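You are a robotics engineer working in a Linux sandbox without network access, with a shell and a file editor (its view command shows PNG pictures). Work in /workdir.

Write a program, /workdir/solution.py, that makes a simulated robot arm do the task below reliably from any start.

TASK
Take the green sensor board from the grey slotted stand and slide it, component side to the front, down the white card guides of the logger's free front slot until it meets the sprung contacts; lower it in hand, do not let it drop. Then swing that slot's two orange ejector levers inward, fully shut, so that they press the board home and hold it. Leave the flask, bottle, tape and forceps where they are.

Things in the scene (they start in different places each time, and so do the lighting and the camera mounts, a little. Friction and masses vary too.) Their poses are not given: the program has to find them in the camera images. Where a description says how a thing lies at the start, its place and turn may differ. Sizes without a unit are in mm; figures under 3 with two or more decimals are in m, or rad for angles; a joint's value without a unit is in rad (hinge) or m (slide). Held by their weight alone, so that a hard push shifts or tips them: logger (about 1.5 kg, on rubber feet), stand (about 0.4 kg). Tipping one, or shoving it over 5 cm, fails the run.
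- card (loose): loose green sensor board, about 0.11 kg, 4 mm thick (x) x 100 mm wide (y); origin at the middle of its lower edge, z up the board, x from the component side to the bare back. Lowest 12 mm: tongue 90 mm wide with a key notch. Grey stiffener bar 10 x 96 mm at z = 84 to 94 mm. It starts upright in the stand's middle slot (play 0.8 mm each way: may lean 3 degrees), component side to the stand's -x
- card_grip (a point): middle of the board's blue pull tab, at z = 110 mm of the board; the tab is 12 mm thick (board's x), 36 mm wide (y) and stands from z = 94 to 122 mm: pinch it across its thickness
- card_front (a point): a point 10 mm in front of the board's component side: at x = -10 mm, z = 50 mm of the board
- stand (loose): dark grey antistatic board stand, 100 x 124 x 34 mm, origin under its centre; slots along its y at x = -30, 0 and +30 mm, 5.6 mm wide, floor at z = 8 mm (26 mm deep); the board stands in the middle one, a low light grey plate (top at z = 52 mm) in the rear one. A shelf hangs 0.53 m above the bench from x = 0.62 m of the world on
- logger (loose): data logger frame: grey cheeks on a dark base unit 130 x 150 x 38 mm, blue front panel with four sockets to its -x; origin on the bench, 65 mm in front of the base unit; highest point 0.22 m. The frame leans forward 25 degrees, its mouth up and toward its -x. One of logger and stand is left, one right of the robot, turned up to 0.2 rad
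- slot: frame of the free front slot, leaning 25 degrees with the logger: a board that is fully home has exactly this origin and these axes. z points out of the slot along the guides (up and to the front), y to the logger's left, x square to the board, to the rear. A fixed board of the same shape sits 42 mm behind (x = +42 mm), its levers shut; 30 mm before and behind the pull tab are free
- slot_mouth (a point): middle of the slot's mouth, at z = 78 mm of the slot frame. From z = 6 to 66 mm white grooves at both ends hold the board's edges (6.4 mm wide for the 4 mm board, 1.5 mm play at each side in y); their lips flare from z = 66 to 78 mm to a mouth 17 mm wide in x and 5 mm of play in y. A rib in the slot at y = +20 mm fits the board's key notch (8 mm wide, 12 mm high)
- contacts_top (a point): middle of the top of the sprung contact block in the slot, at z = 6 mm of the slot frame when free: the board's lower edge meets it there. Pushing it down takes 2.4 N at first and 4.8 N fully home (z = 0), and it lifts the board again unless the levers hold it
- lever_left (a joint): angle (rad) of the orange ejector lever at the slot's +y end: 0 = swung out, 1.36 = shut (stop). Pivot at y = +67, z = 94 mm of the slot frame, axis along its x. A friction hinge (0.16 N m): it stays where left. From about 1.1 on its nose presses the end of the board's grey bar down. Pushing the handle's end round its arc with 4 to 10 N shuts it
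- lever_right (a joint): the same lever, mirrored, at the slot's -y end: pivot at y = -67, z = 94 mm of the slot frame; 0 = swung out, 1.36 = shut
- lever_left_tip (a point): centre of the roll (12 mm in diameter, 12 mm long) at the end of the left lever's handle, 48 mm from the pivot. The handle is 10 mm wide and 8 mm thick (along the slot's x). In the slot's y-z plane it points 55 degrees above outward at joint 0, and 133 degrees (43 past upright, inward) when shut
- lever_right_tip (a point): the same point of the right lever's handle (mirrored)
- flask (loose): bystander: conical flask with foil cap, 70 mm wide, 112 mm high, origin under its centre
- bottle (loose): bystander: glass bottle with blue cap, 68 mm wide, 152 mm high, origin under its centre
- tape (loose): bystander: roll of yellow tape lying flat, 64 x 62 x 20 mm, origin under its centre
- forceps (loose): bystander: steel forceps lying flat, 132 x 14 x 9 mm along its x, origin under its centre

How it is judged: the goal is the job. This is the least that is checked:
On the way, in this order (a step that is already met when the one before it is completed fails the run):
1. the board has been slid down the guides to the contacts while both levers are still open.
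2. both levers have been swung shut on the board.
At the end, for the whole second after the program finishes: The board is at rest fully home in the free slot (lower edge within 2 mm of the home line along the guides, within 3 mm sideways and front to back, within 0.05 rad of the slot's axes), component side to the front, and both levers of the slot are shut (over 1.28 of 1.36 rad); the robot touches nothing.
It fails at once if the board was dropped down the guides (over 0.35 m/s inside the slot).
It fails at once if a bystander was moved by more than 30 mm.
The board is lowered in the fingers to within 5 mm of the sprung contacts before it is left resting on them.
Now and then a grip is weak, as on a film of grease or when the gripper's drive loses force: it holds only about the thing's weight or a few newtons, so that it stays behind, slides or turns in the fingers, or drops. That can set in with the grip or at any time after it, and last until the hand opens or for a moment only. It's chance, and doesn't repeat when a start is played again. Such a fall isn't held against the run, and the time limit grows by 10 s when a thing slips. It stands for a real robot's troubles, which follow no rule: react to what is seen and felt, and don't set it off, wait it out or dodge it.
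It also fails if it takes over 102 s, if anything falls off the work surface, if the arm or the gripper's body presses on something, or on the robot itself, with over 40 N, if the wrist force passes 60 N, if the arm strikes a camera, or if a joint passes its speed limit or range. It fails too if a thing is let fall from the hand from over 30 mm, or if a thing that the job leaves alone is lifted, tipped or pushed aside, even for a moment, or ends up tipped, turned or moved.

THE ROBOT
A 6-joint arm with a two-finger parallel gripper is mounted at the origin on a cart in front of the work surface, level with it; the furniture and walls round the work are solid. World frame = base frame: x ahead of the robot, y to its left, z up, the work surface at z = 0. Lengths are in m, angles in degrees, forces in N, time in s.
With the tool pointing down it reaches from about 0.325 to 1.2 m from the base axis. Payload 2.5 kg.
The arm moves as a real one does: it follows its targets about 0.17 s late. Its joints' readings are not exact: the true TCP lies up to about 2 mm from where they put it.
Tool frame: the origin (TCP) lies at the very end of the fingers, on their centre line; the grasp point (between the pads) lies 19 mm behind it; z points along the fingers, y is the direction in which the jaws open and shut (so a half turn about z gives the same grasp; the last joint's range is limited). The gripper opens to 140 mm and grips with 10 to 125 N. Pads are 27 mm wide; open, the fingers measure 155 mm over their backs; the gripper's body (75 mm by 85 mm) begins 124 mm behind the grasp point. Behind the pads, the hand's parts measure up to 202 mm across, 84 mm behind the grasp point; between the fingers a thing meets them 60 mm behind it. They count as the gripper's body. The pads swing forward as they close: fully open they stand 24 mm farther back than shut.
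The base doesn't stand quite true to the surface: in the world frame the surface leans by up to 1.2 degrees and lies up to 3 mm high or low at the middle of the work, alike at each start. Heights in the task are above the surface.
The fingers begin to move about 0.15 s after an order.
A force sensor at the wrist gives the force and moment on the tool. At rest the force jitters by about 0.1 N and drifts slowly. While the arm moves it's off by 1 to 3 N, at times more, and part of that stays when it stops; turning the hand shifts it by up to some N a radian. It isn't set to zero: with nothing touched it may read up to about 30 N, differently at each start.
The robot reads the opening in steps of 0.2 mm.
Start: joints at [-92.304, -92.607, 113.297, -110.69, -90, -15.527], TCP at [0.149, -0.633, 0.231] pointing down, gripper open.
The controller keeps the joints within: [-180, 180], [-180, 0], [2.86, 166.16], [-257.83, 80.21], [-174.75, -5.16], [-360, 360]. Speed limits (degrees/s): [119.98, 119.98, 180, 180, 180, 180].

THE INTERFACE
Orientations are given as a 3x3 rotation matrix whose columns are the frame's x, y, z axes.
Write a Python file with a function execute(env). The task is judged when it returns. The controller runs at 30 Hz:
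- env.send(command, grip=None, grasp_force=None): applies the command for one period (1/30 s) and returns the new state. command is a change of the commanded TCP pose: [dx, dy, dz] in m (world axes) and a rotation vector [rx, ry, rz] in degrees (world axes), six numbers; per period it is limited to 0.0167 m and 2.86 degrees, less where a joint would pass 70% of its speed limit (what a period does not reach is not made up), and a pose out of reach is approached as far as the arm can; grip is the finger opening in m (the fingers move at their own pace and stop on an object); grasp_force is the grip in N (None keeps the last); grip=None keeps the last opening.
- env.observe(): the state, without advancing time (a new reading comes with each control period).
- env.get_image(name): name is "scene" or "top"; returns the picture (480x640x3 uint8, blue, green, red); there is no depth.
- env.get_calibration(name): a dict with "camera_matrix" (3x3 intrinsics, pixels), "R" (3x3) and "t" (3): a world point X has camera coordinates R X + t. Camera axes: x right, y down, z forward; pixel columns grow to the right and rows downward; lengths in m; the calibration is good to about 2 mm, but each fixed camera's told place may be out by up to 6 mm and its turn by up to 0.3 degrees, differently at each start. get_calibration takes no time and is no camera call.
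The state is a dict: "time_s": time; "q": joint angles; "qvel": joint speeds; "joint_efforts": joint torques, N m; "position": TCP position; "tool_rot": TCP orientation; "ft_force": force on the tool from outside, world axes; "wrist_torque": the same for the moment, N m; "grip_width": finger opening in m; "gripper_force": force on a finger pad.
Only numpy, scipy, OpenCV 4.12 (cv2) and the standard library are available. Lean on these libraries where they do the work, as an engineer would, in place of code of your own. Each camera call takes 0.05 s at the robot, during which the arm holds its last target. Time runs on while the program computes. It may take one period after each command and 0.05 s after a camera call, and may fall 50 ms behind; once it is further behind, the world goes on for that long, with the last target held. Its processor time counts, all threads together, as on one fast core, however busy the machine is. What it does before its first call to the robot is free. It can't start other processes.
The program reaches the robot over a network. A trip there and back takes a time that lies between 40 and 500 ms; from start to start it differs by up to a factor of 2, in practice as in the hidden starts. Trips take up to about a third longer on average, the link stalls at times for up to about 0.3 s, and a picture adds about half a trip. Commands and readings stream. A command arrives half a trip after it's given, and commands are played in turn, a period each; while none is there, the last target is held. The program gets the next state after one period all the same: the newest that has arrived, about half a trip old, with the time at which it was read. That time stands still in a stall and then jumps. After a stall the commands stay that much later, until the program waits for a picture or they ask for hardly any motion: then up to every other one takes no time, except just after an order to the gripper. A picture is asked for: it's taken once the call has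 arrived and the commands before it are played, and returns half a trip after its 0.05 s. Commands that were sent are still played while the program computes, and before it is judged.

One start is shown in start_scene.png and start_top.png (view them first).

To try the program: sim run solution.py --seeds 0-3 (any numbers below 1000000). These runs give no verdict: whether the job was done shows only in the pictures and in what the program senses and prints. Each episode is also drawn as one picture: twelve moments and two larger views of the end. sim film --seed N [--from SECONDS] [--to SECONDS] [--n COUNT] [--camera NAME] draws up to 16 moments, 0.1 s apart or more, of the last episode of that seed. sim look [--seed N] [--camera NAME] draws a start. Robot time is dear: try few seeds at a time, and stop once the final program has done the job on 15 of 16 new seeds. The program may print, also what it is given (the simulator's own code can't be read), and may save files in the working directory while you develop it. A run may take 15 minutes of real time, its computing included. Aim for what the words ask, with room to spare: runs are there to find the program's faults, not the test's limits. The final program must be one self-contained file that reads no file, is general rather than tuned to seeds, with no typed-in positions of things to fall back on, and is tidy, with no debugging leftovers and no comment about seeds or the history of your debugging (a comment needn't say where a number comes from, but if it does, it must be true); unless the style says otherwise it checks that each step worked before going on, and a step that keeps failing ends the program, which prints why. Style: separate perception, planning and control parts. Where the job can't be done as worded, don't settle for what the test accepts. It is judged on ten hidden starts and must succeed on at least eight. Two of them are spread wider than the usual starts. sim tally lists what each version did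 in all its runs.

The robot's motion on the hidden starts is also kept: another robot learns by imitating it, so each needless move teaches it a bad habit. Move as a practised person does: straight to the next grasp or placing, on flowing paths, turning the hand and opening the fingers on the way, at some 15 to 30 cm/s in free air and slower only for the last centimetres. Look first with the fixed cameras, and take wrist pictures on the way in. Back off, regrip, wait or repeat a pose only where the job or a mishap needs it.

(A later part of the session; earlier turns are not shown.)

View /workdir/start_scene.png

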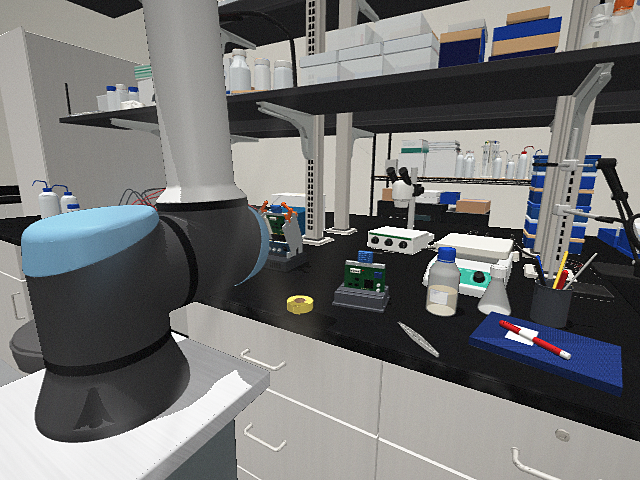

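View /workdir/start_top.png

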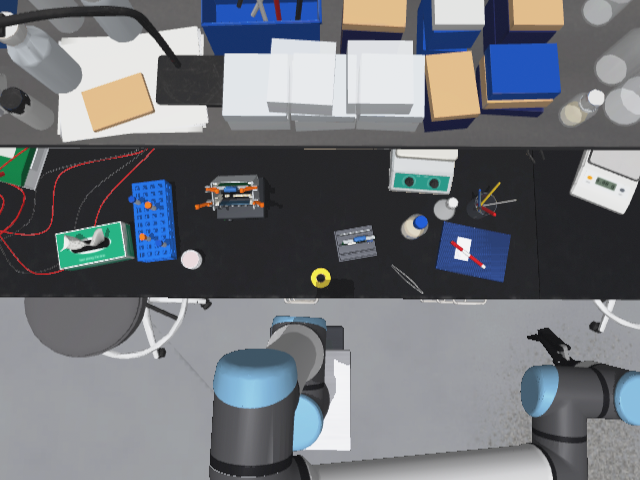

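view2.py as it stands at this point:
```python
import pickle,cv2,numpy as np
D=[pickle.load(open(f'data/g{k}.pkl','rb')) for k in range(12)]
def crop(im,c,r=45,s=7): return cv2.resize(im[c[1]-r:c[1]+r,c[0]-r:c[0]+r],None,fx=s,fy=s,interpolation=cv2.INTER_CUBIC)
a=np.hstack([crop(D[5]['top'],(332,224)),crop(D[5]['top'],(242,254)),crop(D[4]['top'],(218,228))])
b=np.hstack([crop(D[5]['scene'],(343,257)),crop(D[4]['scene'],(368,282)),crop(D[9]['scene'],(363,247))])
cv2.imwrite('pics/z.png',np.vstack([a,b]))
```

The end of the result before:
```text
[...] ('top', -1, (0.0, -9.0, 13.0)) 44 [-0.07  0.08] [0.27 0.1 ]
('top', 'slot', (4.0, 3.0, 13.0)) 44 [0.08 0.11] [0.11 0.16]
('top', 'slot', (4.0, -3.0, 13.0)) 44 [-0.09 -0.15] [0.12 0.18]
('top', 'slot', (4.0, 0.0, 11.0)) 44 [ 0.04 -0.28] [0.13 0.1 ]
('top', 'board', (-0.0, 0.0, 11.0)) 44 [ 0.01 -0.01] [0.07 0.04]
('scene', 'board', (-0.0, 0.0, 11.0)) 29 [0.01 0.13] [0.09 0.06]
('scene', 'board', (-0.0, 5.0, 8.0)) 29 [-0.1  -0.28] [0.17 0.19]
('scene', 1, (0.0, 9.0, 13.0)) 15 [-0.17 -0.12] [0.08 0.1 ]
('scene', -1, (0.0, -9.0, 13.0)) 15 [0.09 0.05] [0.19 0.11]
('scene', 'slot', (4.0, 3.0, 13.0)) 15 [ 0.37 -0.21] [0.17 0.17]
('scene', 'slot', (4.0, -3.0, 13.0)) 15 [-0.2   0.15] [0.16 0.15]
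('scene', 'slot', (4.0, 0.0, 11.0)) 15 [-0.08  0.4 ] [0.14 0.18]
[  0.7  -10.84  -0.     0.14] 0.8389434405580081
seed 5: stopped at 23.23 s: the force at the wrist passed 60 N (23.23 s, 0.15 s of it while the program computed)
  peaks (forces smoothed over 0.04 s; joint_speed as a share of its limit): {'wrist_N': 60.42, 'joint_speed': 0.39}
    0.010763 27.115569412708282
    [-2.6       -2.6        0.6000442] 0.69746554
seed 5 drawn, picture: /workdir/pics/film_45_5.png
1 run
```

```bash
cd /workdir; ls logs; cat > an.py <<'E'
import pickle,sys
exec(open('solution.py').read())
np.set_printoptions(precision=1,suppress=True,linewidth=200,floatmode='fixed')
L=pickle.load(open(f'logs/s{sys.argv[1]}.pkl','rb'))
S=Survey(L['cal']);S.first_look(Picture('top',L['im'][0][2]),Picture('scene',L['im'][1][2]),L['s0']['q'])
I=np.linalg.inv(S.frame('slot'));c=L['s0']['position']+np.cumsum([c[0][:3] for c in L['c']],0)
a,b,n=map(float,sys.argv[2:5])
for k,s in enumerate(L['s']):
    if a<=s['time_s']<=b and (k%n==0 or L['c'][k][1] is not None):
        print(f"{s['time_s']:.2f}",apply(I,c[k])*1e3,apply(I,s['position'])*1e3,'F',I[:3,:3]@(s['ft_force']-L['s0']['ft_force']),f"w{s['grip_width']*1e3:.1f} g{s['gripper_force']:.1f}",L['c'][k][1] if L['c'][k][1] is not None else '')
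E
python3 an.py 5 0 30 5
```

View /workdir/pics/film_45_5.png

```text
s5.pkl
0.66 [-263.4 -575.1  281.7] [-264.1 -576.3  281.8] F [ 0.1  0.0 -0.0] w139.9 g0.0 0.036
0.82 [-257.5 -564.0  280.4] [-264.1 -576.3  281.9] F [ 0.0 -0.1  0.1] w139.9 g0.0 
0.99 [-241.9 -535.0  277.0] [-262.6 -573.5  281.5] F [-0.9 -0.3  0.6] w126.0 g0.0 
1.16 [-220.1 -494.5  272.2] [-255.2 -559.8  279.9] F [-0.5 -1.0  1.1] w84.3 g0.0 
1.32 [-198.1 -453.6  267.4] [-239.0 -530.1  276.3] F [-0.8  0.5 -0.0] w42.6 g0.0 
1.49 [-176.1 -412.7  262.6] [-217.8 -491.3  271.9] F [ 0.0 -0.5  0.3] w36.0 g0.0 
1.66 [-155.0 -371.4  257.9] [-195.9 -450.8  267.1] F [-0.0  1.1 -0.3] w36.0 g0.0 
1.82 [-135.5 -329.3  253.6] [-175.1 -411.9  262.5] F [ 0.2 -0.8  0.0] w36.0 g0.0 
1.99 [-117.5 -286.4  249.6] [-153.1 -368.4  257.6] F [ 0.8 -0.2  1.1] w36.0 g0.0 
2.16 [-101.2 -242.8  245.9] [-133.6 -326.2  253.2] F [ 0.8 -0.1  0.6] w36.0 g0.0 
2.33 [ -86.5 -198.7  242.6] [-115.8 -283.3  249.2] F [-1.1 -1.2 -0.2] w36.0 g0.0 
2.49 [ -73.6 -153.9  239.6] [ -99.6 -239.7  245.5] F [ 0.1 -1.1 -0.1] w36.0 g0.0 
2.66 [ -62.4 -108.7  237.0] [ -85.0 -195.4  242.2] F [0.5 0.5 0.3] w36.0 g0.0 
2.83 [-52.9 -63.1 234.7] [ -72.2 -150.7  239.2] F [ 0.6 -0.8  0.0] w36.0 g0.0 
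2.99 [-45.2 -17.1 232.8] [ -61.2 -105.4  236.6] F [ 0.8 -1.5  0.8] w36.0 g0.0 
3.16 [-39.2  29.2 231.3] [-51.8 -59.8 234.3] F [ 0.7 -2.0  0.7] w36.0 g0.0 
3.33 [-34.6  75.6 230.0] [-44.2 -13.8 232.4] F [-0.0 -0.5  2.1] w36.0 g0.0 
3.49 [-30.3 122.0 228.8] [-38.3  32.4 230.9] F [-1.7 -0.9  0.6] w36.0 g0.0 
3.66 [-26.0 168.5 227.6] [-33.6  78.7 229.7] F [-0.7  0.7 -0.8] w36.0 g0.0 
3.83 [-23.6 214.6 222.3] [-29.2 125.1 228.5] F [-0.3 -0.3 -1.3] w36.0 g0.0 
3.99 [-29.9 254.3 199.9] [-26.4 159.7 227.7] F [ 0.4 -0.8  0.3] w36.0 g0.0 
4.16 [-45.8 273.7 161.3] [-23.6 200.1 223.7] F [-0.2 -0.3  0.5] w36.0 g0.0 
4.33 [-64.3 276.3 121.2] [-27.0 240.7 206.5] F [1.3 0.9 2.1] w36.0 g0.0 
4.49 [-75.8 276.3  96.4] [-40.1 266.4 173.0] F [-0.1  1.6  1.1] w36.0 g0.0 
4.66 [-81.6 276.3  83.9] [-57.9 274.8 133.8] F [ 0.4  0.6 -1.7] w36.0 g0.0 
4.83 [-87.0 276.3  72.4] [-71.9 276.1 104.8] F [-1.6  0.5 -1.8] w36.0 g0.0 
4.99 [-87.8 276.3  70.7] [-79.4 276.2  88.6] F [-1.0  0.1 -0.3] w36.0 g0.0 
5.09 [-87.8 276.3  70.7] [-83.0 276.3  80.9] F [-0.2  0.8 -0.2] w36.0 g0.0 0
5.16 [-87.8 276.3  70.7] [-85.2 276.3  76.5] F [ 1.0  0.1 -0.6] w36.0 g0.0 
5.33 [-87.8 276.3  70.7] [-87.5 276.3  71.6] F [ 0.2  0.1 -0.4] w36.0 g0.0 
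5.49 [-87.8 276.3  70.7] [-87.6 276.3  70.9] F [2.4 0.7 0.6] w10.8 g26.7 
5.66 [-87.7 276.3  71.2] [-87.5 276.3  70.9] F [ 1.9  0.4 -0.6] w10.8 g26.9 
5.83 [-85.1 275.6  81.1] [-87.5 276.3  70.8] F [ 1.5  0.3 -0.3] w11.4 g14.4 
5.99 [-81.8 274.7  93.8] [-87.2 276.1  72.9] F [ 0.6  0.2 -1.8] w11.4 g14.0 
6.16 [-76.2 273.9 111.2] [-84.7 275.5  82.5] F [ 0.6  0.5 -1.5] w11.4 g14.1 
6.33 [-62.3 273.2 145.8] [-81.5 274.7  95.1] F [-1.3  0.0 -1.2] w11.4 g14.0 
6.49 [-45.5 272.3 187.7] [-74.5 273.8 115.4] F [-0.9 -0.7 -2.8] w11.4 g14.0 
6.66 [-28.6 271.6 229.5] [-60.4 273.1 149.8] F [ 1.7  0.7 -1.1] w11.4 g14.0 
6.83 [-12.1 261.6 268.8] [-43.7 272.4 190.4] F [-1.3 -0.5 -1.6] w11.4 g14.0 
6.99 [ -1.7 226.8 287.7] [-26.8 270.6 232.0] F [-0.3  1.7 -1.2] w11.4 g14.0 
7.16 [  1.0 182.7 285.6] [-11.0 256.2 268.1] F [-1.0  1.4  1.6] w11.4 g14.0 
7.33 [  2.7 138.5 281.1] [ -1.7 221.7 284.5] F [0.1 0.4 1.3] w11.4 g14.0 
7.49 [  4.5  94.3 276.6] [  1.4 179.1 284.4] F [ 0.9  0.4 -1.1] w11.4 g14.0 
7.66 [  6.3  50.3 272.0] [  3.3 135.2 280.5] F [-1.2  0.6 -0.7] w11.4 g14.0 
7.83 [  6.7  12.8 259.5] [  5.1  91.2 276.0] F [-1.0 -0.5 -1.4] w11.4 g14.0 
7.99 [  4.2   0.5 233.4] [  6.8  47.8 270.6] F [ 0.1 -0.3 -0.9] w11.4 g14.0 
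8.15 [  1.3  -0.0 210.0] [  6.7  16.0 256.4] F [-0.3 -2.3 -0.5] w11.4 g14.0 
8.32 [  0.0  -0.0 199.2] [  4.0   2.5 231.4] F [-0.3  0.2 -1.0] w11.4 g14.0 
8.48 [  0.0   0.0 199.0] [  1.3   0.4 210.8] F [-0.9  0.1 -1.4] w11.4 g14.0 
8.66 [  0.0   0.0 199.0] [ -0.1   0.1 200.7] F [-0.9  0.2 -1.4] w11.4 g14.0 
8.82 [  0.0   0.0 199.0] [ -0.1   0.1 199.2] F [-0.8  0.1 -0.7] w11.4 g14.0 
9.55 [  0.0   0.0 196.1] [ -0.2   0.0 198.9] F [-0.9  0.1 -0.7] w11.4 g14.0 
9.72 [  0.0   0.0 189.5] [ -0.1   0.1 198.7] F [-0.6  0.1 -0.5] w11.4 g14.0 
9.88 [  0.0   0.0 182.8] [ -0.1   0.0 194.9] F [-1.1  0.2 -0.3] w11.4 g14.0 
10.05 [  0.0   0.0 176.1] [ -0.1   0.0 188.8] F [-0.8  0.0 -0.2] w11.4 g14.0 
10.22 [  0.0  -0.0 169.5] [ -0.1   0.0 182.2] F [-0.5  0.1 -0.9] w11.4 g14.0 
10.38 [  0.0  -0.0 162.8] [ -0.1   0.0 175.6] F [-1.1 -0.0 -0.9] w11.4 g14.0 
10.55 [  0.0  -0.0 156.1] [ -0.1   0.0 168.9] F [-0.9  0.2 -0.7] w11.4 g14.0 
10.72 [  0.0  -0.0 147.0] [ -0.1   0.0 162.2] F [-0.5  0.3 -0.9] w11.4 g14.0 
10.88 [  0.0  -0.0 137.0] [  0.2  -0.0 155.4] F [ 0.5 -0.2 -0.1] w11.4 g13.9 
11.05 [  0.0  -0.0 127.0] [  0.2  -0.1 146.3] F [ 1.3  0.6 -0.2] w11.4 g13.9 
11.22 [  0.0  -0.0 117.0] [  0.2  -0.0 136.4] F [ 1.1 -0.1 -0.9] w11.4 g13.9 
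11.38 [  0.0  -0.0 107.6] [  0.3  -0.1 126.9] F [ 0.8  0.5 -0.7] w11.4 g13.9 
11.55 [  0.0  -0.0 106.0] [  0.3  -0.1 116.4] F [ 1.4 -0.0 -0.1] w11.4 g13.9 
11.72 [  0.0  -0.0 105.2] [  0.2  -0.0 108.7] F [ 1.6 -0.2 -0.4] w11.4 g14.0 
11.88 [  0.0  -0.0 104.3] [  0.2  -0.0 106.3] F [ 1.5 -0.2 -0.2] w11.4 g14.0 
12.05 [  0.0   0.0 103.5] [  0.3  -0.1 105.3] F [ 1.5  0.3 -0.3] w11.4 g13.9 
12.22 [  0.0   0.0 102.7] [  0.3  -0.0 104.4] F [ 1.7  0.2 -0.2] w11.4 g13.9 
12.38 [ -0.0   0.0 101.8] [  0.3  -0.0 103.6] F [ 1.7  0.1 -0.2] w11.4 g13.9 
12.55 [  0.0   0.0 101.0] [  0.3  -0.0 102.8] F [ 1.4  0.1 -0.5] w11.4 g13.9 
12.71 [ -0.0   0.0 100.2] [  0.3  -0.0 102.0] F [ 1.3  0.2 -0.3] w11.4 g13.9 
12.88 [-0.0  0.0 99.3] [  0.3  -0.0 101.1] F [ 1.4  0.2 -0.2] w11.4 g13.9 
13.05 [ 0.0  0.0 98.5] [  0.4  -0.1 100.4] F [ 1.2 -0.3  1.4] w11.4 g14.2 
13.22 [-0.0  0.0 97.7] [ 0.4 -0.2 99.6] F [ 1.1 -0.2  1.4] w11.4 g14.4 
13.38 [-0.0  0.0 96.8] [ 0.4 -0.1 98.7] F [ 1.3 -0.0  1.6] w11.4 g14.7 
13.55 [-0.0  0.0 96.0] [ 0.4 -0.1 97.9] F [ 1.3 -0.0  1.8] w11.4 g15.0 
13.72 [-0.0  0.0 95.2] [ 0.4 -0.1 97.0] F [ 1.4 -0.1  1.3] w11.4 g14.1 
13.88 [-0.0  0.0 94.3] [ 0.4 -0.1 96.2] F [1.5 0.0 1.5] w11.4 g14.0 
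14.05 [-0.0  0.0 93.5] [ 0.4 -0.1 95.4] F [ 1.5 -0.1  1.4] w11.4 g14.0 
14.22 [-0.0  0.0 92.7] [ 0.4 -0.1 94.5] F [1.4 0.1 1.6] w11.4 g14.0 
14.38 [-0.0  0.0 92.1] [ 0.4 -0.1 93.7] F [1.6 0.0 1.4] w11.4 g14.0 
14.55 [-0.0  0.0 92.0] [ 0.5 -0.1 92.9] F [ 1.5 -0.0  1.7] w11.4 g14.0 
14.72 [-0.0  0.0 92.0] [ 0.5 -0.1 92.4] F [1.6 0.0 1.5] w11.4 g14.0 
14.88 [-0.0  0.0 95.0] [ 0.4 -0.1 92.3] F [ 1.4 -0.0  1.5] w11.4 g14.0 
15.05 [-0.0  0.0 98.4] [ 0.3 -0.1 92.9] F [ 1.9  0.2 -1.2] w11.4 g13.8 
15.22 [ -0.0   0.0 100.0] [ 0.3 -0.0 95.5] F [ 1.3 -0.1 -1.0] w11.4 g12.9 0.028
15.38 [ -0.0   0.0 100.0] [ 0.2 -0.0 98.6] F [ 1.6  0.1 -1.2] w11.4 g12.0 
15.55 [ -0.0   0.0 100.0] [ 0.1 -0.1 99.8] F [-0.6  0.1 -0.2] w23.6 g0.0 
15.72 [ -0.0   0.0 109.7] [  0.0   0.0 100.0] F [-0.4  0.1 -0.0] w27.9 g0.0 
15.88 [ -0.0   0.0 133.9] [ -0.1   0.0 101.3] F [-0.5 -0.0 -0.9] w27.9 g0.0 
16.05 [ -0.0   7.5 155.7] [ -0.2   0.0 113.5] F [-0.7 -0.0 -0.7] w27.9 g0.0 0
16.22 [ -0.0  39.3 158.0] [  0.1   0.4 136.0] F [-0.4 -1.3 -0.0] w27.9 g0.0 
16.38 [ -0.0  84.5 158.0] [  0.5  12.4 153.4] F [-0.0 -0.9  1.1] w16.0 g0.0 
16.55 [ -0.0 115.0 155.9] [  0.5  45.1 157.2] F [-1.2 -1.2 -1.2] w0.0 g0.0 
16.72 [ -0.0 120.4 136.7] [  0.3  85.6 157.6] F [-0.1  1.0  0.1] w0.0 g0.0 
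16.88 [ -0.0 113.6 126.3] [  0.5 112.3 152.2] F [-0.2  1.5  0.4] w0.0 g0.0 
17.04 [ -0.0 104.4 130.1] [  0.1 118.3 136.5] F [ 0.2  1.1 -0.1] w0.0 g0.0 
17.22 [ -0.0  95.0 133.4] [ -0.3 112.4 128.4] F [-0.0  0.1 -1.1] w0.0 g0.0 
17.38 [ -0.0  85.1 135.0] [  0.5 104.3 130.9] F [-1.3 12.0 12.7] w0.0 g5.8 
17.55 [ -0.0  75.4 134.9] [  0.5  94.6 133.7] F [-0.3  6.2  7.6] w0.0 g3.3 
17.72 [ -0.0  68.2 133.3] [  0.4  84.6 135.1] F [-0.1  4.5  4.2] w0.0 g2.3 
17.88 [ -0.0  63.3 131.4] [  0.3  75.3 134.7] F [-0.2  3.2  3.2] w0.0 g1.8 
18.05 [ -0.0  60.4 130.1] [  0.4  68.3 133.3] F [0.2 3.2 5.9] w0.0 g2.2 
18.22 [ -0.0  60.4 129.6] [  0.4  63.3 131.6] F [-0.8  1.7  6.2] w-0.0 g2.2 
18.38 [ -0.0  60.4 128.6] [  0.5  60.9 130.6] F [-0.7  2.1  7.3] w-0.0 g2.6 
18.55 [ -0.0  60.4 127.6] [  0.5  60.4 129.9] F [-0.7  2.0  7.7] w-0.0 g2.8 
18.72 [ -0.0  60.4 126.6] [  0.6  60.4 129.0] F [-0.8  1.8  8.4] w-0.0 g2.9 
18.88 [ -0.0  60.4 125.6] [  0.6  60.4 128.0] F [-0.8  1.6  8.9] w-0.0 g3.0 
19.05 [ -0.0  60.4 124.6] [  0.6  60.4 127.0] F [-0.9  1.8  9.0] w-0.0 g3.1 
19.22 [ -0.0  60.4 123.6] [  0.7  60.3 126.1] F [-0.5  1.8  9.2] w-0.0 g3.2 
19.38 [ -0.0  60.4 122.6] [  0.7  60.3 125.1] F [-0.6  1.5  9.7] w-0.0 g3.3 
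19.55 [ -0.0  60.4 121.6] [  0.7  60.3 124.1] F [-0.5  1.5  9.9] w-0.0 g3.4 
19.72 [ -0.0  60.4 120.6] [  0.8  60.3 123.1] F [-0.6  1.6 10.3] w-0.0 g3.5 
19.88 [ -0.0  60.4 119.6] [  0.8  60.3 122.1] F [-0.6  1.0 10.8] w-0.0 g3.7 
20.05 [ -0.0  60.4 118.6] [  0.8  60.2 121.2] F [-0.9  1.2 11.3] w-0.0 g3.8 
20.22 [ -0.0  60.4 117.6] [  0.9  60.2 120.2] F [-0.7  1.2 11.6] w-0.0 g4.0 
20.38 [ -0.0  60.4 116.6] [  0.9  60.2 119.2] F [-0.7  0.9 12.1] w-0.0 g4.2 
20.55 [ -0.0  60.4 116.1] [  1.0  60.2 118.3] F [-0.9  0.6 12.7] w-0.0 g4.3 
20.72 [ -0.0  60.4 116.1] [  1.0  60.1 117.4] F [-1.0  0.0 13.2] w-0.0 g4.5 
21.17 [ -0.0  60.4 116.6] [  1.0  60.1 116.9] F [-0.9 -0.1 13.9] w-0.0 g4.6 
21.33 [ -0.0  60.4 130.1] [  1.0  60.1 116.9] F [-0.9 -0.1 13.9] w-0.0 g4.6 
21.50 [ -0.0  55.8 153.6] [  0.0  60.4 118.9] F [-0.8  0.1 -0.8] w0.0 g0.0 
21.63 [ -0.0  34.8 158.0] [ -0.2  60.4 129.7] F [-0.6  0.1 -0.6] w0.0 g0.0 0
21.67 [ -0.0  27.4 158.0] [ -0.2  60.2 133.7] F [-0.8  0.4 -0.2] w0.0 g0.0 
21.83 [ -0.0 -17.7 158.0] [  0.4  50.9 152.0] F [0.9 1.9 0.8] w0.0 g0.0 
22.00 [ -0.0 -64.3 158.0] [  0.4  21.4 156.9] F [-0.5 -0.1  0.8] w0.0 g0.0 
22.17 [  -0.0 -100.4  157.8] [  0.5 -21.5 157.5] F [ 0.1  0.3 -0.4] w0.0 g0.0 
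22.33 [  -0.0 -112.6  142.5] [  0.6 -66.1 157.7] F [-1.1  0.2  0.3] w0.0 g0.0 
22.50 [  -0.0 -106.2  130.5] [  0.5 -98.9 155.4] F [-0.9 -2.3  1.4] w0.0 g0.0 
22.67 [ -0.0 -96.6 133.0] [   0.1 -109.7  140.9] F [-0.4 -0.5 -0.5] w0.0 g0.0 
22.83 [ -0.0 -86.8 134.9] [   1.9 -107.1  134.7] F [  0.1 -18.2  24.8] w-0.0 g12.7 
23.00 [ -0.0 -76.8 135.1] [  2.8 -98.8 136.1] F [ -0.2 -19.7  34.1] w0.0 g16.2
```

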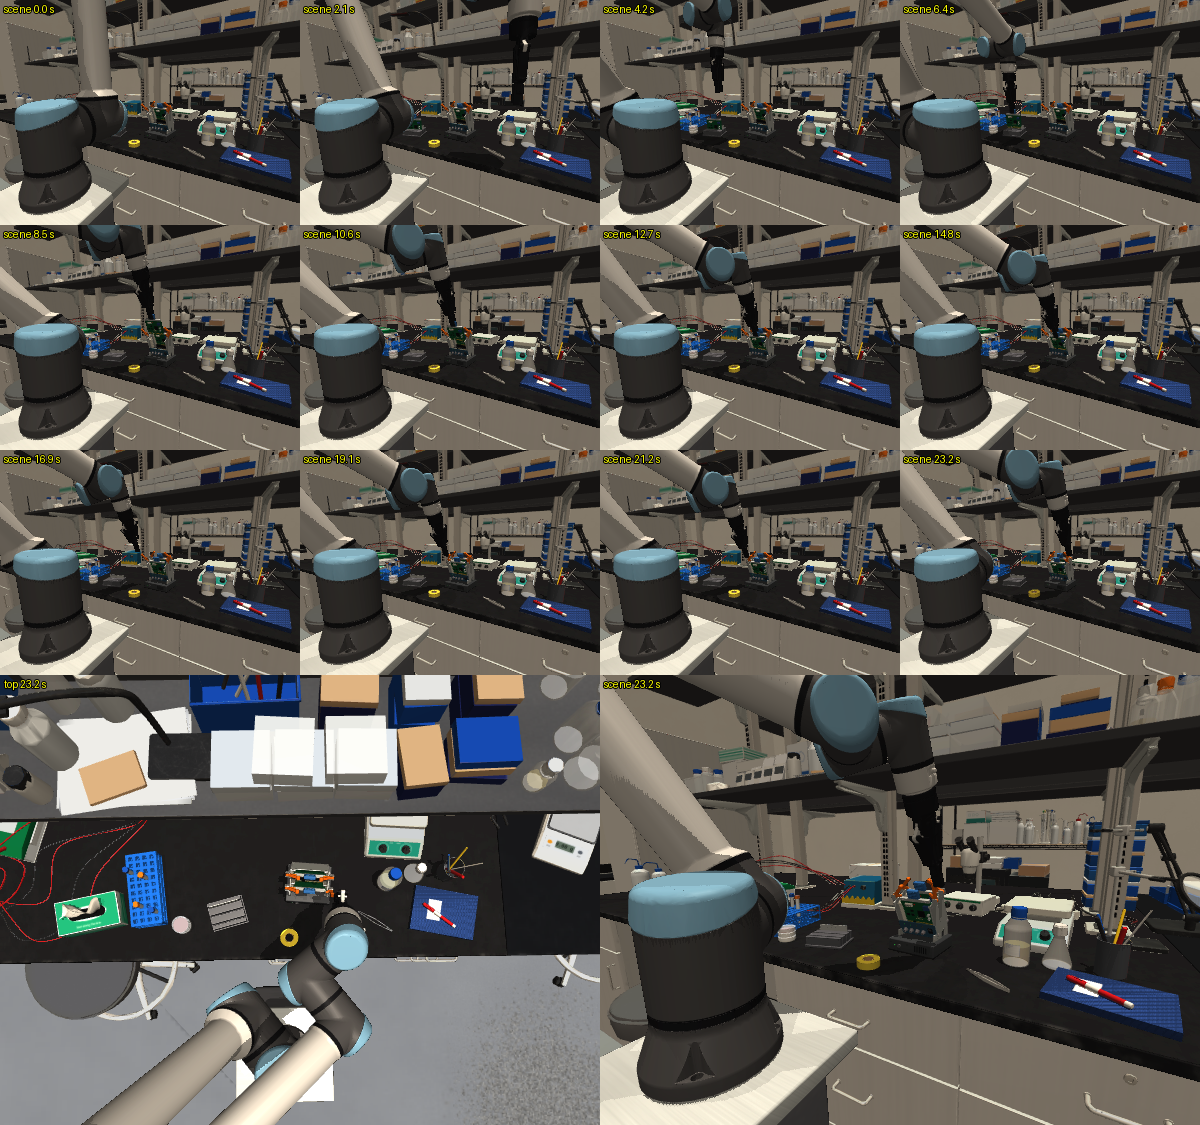

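```bash
cd /workdir; cat > im.py <<'E'
import pickle,sys
exec(open('solution.py').read())
rows=[]
for sd in sys.argv[1:]:
    L=pickle.load(open(f'logs/s{sd}.pkl','rb'))
    S=Survey(L['cal']);S.first_look(Picture('top',L['im'][0][2]),Picture('scene',L['im'][1][2]),L['s0']['q'])
    r=[]
    for n,k,im,st in L['im'][1:]:
        u=S.project(n,apply(S.frame('slot'),mm(0,0,90))).round()
        o=cv2.resize(cv2.getRectSubPix(im,(110,130),tuple(u)),None,fx=4,fy=4,interpolation=cv2.INTER_CUBIC)
        o=(255*(o/255)**.7).astype(np.uint8)
        cv2.putText(o,f"{sd} {st['time_s']:.1f}",(5,20),0,.6,(0,255,255),2);r.append(o)
    rows+=r
while len(rows)%4: rows.append(rows[0]*0)
cv2.imwrite('pics/z.png',np.vstack([np.hstack(rows[i:i+4]) for i in range(0,len(rows),4)]))
E
python3 im.py 5; python3 an.py 5 17.1 18.3 1
```

View /workdir/pics/z.png

```text
17.12 [ -0.0 100.7 131.6] [ -0.2 116.7 130.9] F [-0.2  0.2 -1.3] w0.0 g0.0 
17.15 [ -0.0  98.8 132.2] [ -0.2 115.5 129.5] F [ 0.3  0.0 -0.9] w0.0 g0.0 
17.18 [ -0.0  96.9 132.8] [ -0.3 114.0 128.7] F [ 0.1  0.3 -1.1] w0.0 g0.0 
17.22 [ -0.0  95.0 133.4] [ -0.3 112.4 128.4] F [-0.0  0.1 -1.1] w0.0 g0.0 
17.25 [ -0.0  93.0 133.8] [ -0.2 110.7 128.5] F [0.4 4.7 0.7] w0.0 g2.3 
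17.28 [ -0.0  91.0 134.2] [ -0.1 109.3 128.9] F [-0.5 12.2 10.6] w0.0 g6.0 
17.32 [ -0.0  89.1 134.6] [  0.3 107.9 129.5] F [-1.0 13.1 13.4] w0.0 g6.5 
17.35 [ -0.0  87.1 134.8] [  0.4 106.1 130.2] F [-1.1 11.3 11.6] w0.0 g5.7 
17.38 [ -0.0  85.1 135.0] [  0.5 104.3 130.9] F [-1.3 12.0 12.7] w0.0 g5.8 
17.42 [ -0.0  83.1 135.1] [  0.6 102.4 131.6] F [-1.5 11.5 13.2] w0.0 g5.7 
17.45 [ -0.0  81.1 135.2] [  0.7 100.5 132.2] F [-1.5 10.4 11.3] w0.0 g5.1 
17.48 [ -0.0  79.1 135.2] [  0.6  98.5 132.7] F [-0.9  8.3  9.2] w0.0 g4.2 
17.52 [ -0.0  77.3 135.1] [  0.5  96.6 133.2] F [-0.3  7.0  7.9] w0.0 g3.6 
17.55 [ -0.0  75.4 134.9] [  0.5  94.6 133.7] F [-0.3  6.2  7.6] w0.0 g3.3 
17.58 [ -0.0  73.7 134.6] [  0.5  92.6 134.1] F [-0.3  5.7  6.5] w0.0 g3.0 
17.62 [ -0.0  72.1 134.3] [  0.4  90.6 134.4] F [-0.6  5.4  6.0] w0.0 g2.8 
17.65 [ -0.0  70.7 134.0] [  0.5  88.6 134.7] F [-1.0  4.9  5.4] w0.0 g2.6 
17.68 [ -0.0  69.4 133.7] [  0.4  86.6 134.9] F [-1.1  4.7  4.6] w0.0 g2.4 
17.72 [ -0.0  68.2 133.3] [  0.4  84.6 135.1] F [-0.1  4.5  4.2] w0.0 g2.3 
17.75 [ -0.0  67.0 132.9] [  0.4  82.6 135.1] F [-0.3  4.8  3.2] w0.0 g2.2 
17.78 [ -0.0  66.0 132.5] [  0.4  80.7 135.1] F [-0.4  4.7  3.5] w0.0 g2.1 
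17.81 [ -0.0  65.0 132.2] [  0.4  79.3 135.1] F [-0.8  4.0  3.9] w0.0 g2.0 
17.85 [ -0.0  64.1 131.8] [  0.3  77.0 134.9] F [-0.7  3.0  3.7] w0.0 g1.9 
17.88 [ -0.0  63.3 131.4] [  0.3  75.3 134.7] F [-0.2  3.2  3.2] w0.0 g1.8 
17.92 [ -0.0  62.5 131.1] [  0.3  73.7 134.5] F [0.2 3.1 3.1] w0.0 g1.8 
17.95 [ -0.0  61.8 130.7] [  0.3  72.2 134.2] F [0.0 2.9 3.4] w0.0 g1.8 
17.98 [ -0.0  61.0 130.4] [  0.3  70.8 133.9] F [-0.1  3.3  3.8] w0.0 g1.9 
18.02 [ -0.0  60.5 130.1] [  0.3  69.5 133.6] F [0.3 3.3 5.3] w0.0 g2.0 
18.05 [ -0.0  60.4 130.1] [  0.4  68.3 133.3] F [0.2 3.2 5.9] w0.0 g2.2 
18.08 [ -0.0  60.4 130.1] [  0.4  67.1 133.0] F [0.0 2.8 6.3] w0.0 g2.3 
18.12 [ -0.0  60.4 130.0] [  0.5  66.0 132.7] F [-0.3  2.4  6.5] w-0.0 g2.3 
18.15 [ -0.0  60.4 129.9] [  0.4  65.0 132.3] F [-0.6  2.5  5.7] w-0.0 g2.2 
18.18 [ -0.0  60.4 129.8] [  0.4  64.1 131.9] F [-0.2  2.5  6.0] w-0.0 g2.2 
18.22 [ -0.0  60.4 129.6] [  0.4  63.3 131.6] F [-0.8  1.7  6.2] w-0.0 g2.2 
18.25 [ -0.0  60.4 129.4] [  0.5  62.5 131.3] F [-0.7  1.8  6.1] w-0.0 g2.3 
18.28 [ -0.0  60.4 129.2] [  0.5  61.9 131.1] F [-0.8  2.0  6.7] w-0.0 g2.5
```

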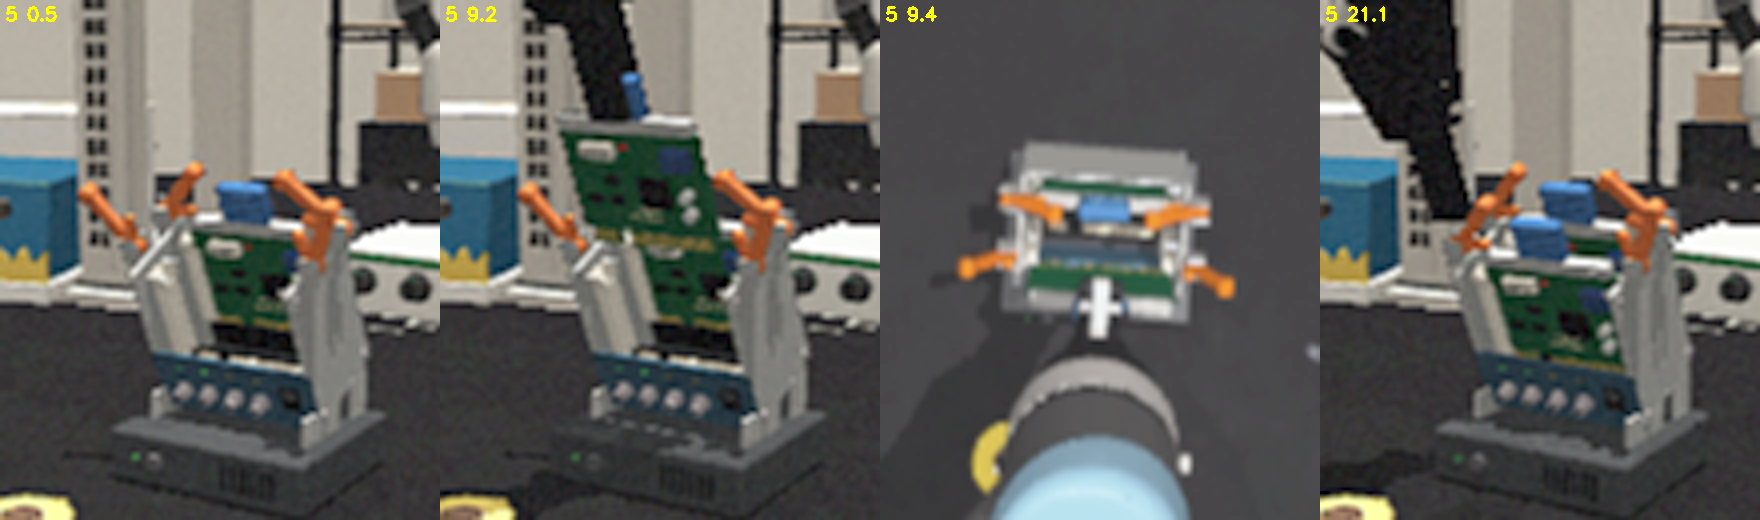

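```bash
cd /workdir; cat > ov.py <<'E'
import pickle,sys
exec(open('solution.py').read())
L=pickle.load(open(f'logs/s{sys.argv[1]}.pkl','rb'))
S=Survey(L['cal']);S.first_look(Picture('top',L['im'][0][2]),Picture('scene',L['im'][1][2]),L['s0']['q']);print(S.values)
def overlay(im,cam,solids,r=45,s=9):
    u=S.project(cam,apply(S.frame('slot'),mm(0,0,125))).round()
    o=cv2.resize(cv2.getRectSubPix(im,(2*r+1,2*r+1),tuple(u)),None,fx=s,fy=s,interpolation=cv2.INTER_CUBIC);o=(255*(o/255)**.7).astype(np.uint8)
    for so in solids:
        p=((S.project(cam,so)-u+r+.5)*s-.5)*16
        cv2.polylines(o,[cv2.convexHull(p.astype(np.int32))],True,(0,255,255),1,cv2.LINE_AA,4)
    return o
r=[]
for i in sys.argv[2:]:
    n,k,im,st=L['im'][int(i)];T=tool_pose(st)
    so=[apply(T,box((-13.5,13.5),(-7-st['grip_width']*500,7+st['grip_width']*500),(-50,0)))]
    if st['grip_width']>.005: so+=[apply(T@np.linalg.inv(GRASP),x) for x in (PLATE,BAR)]
    else: so+=[apply(S.frame('slot'),x) for x in lever_solids(1,LEVER_SHUT)+lever_solids(-1,LEVER_SHUT)+[TAB,TAB+(REAR_SLOT,0,0)]]
    r.append(overlay(im,n,so))
cv2.imwrite('pics/z.png',np.hstack(r))
E
python3 ov.py 5 2 4
```

View /workdir/pics/z.png

```text
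{'top': array([-0.00042758,  0.00026986,  0.00291418,  0.00028363,  0.00100854,
        0.00248368]), 'scene': array([-2.50561571e-04,  1.24635946e-04,  1.98378734e-03, -1.00460943e-03,
        7.32527022e-05, -5.96080149e-04]), 'bench': array([-0.00012591, -0.00222094, -0.01558706]), 'logger': array([ 0.55389741, -0.09222417, -0.08428715]), 'stand': array([0.46808916, 0.19226756, 0.26152802]), 'levers': array([0.04853265, 0.23946699]), 'seat': array([5.42014369e-06])}
```

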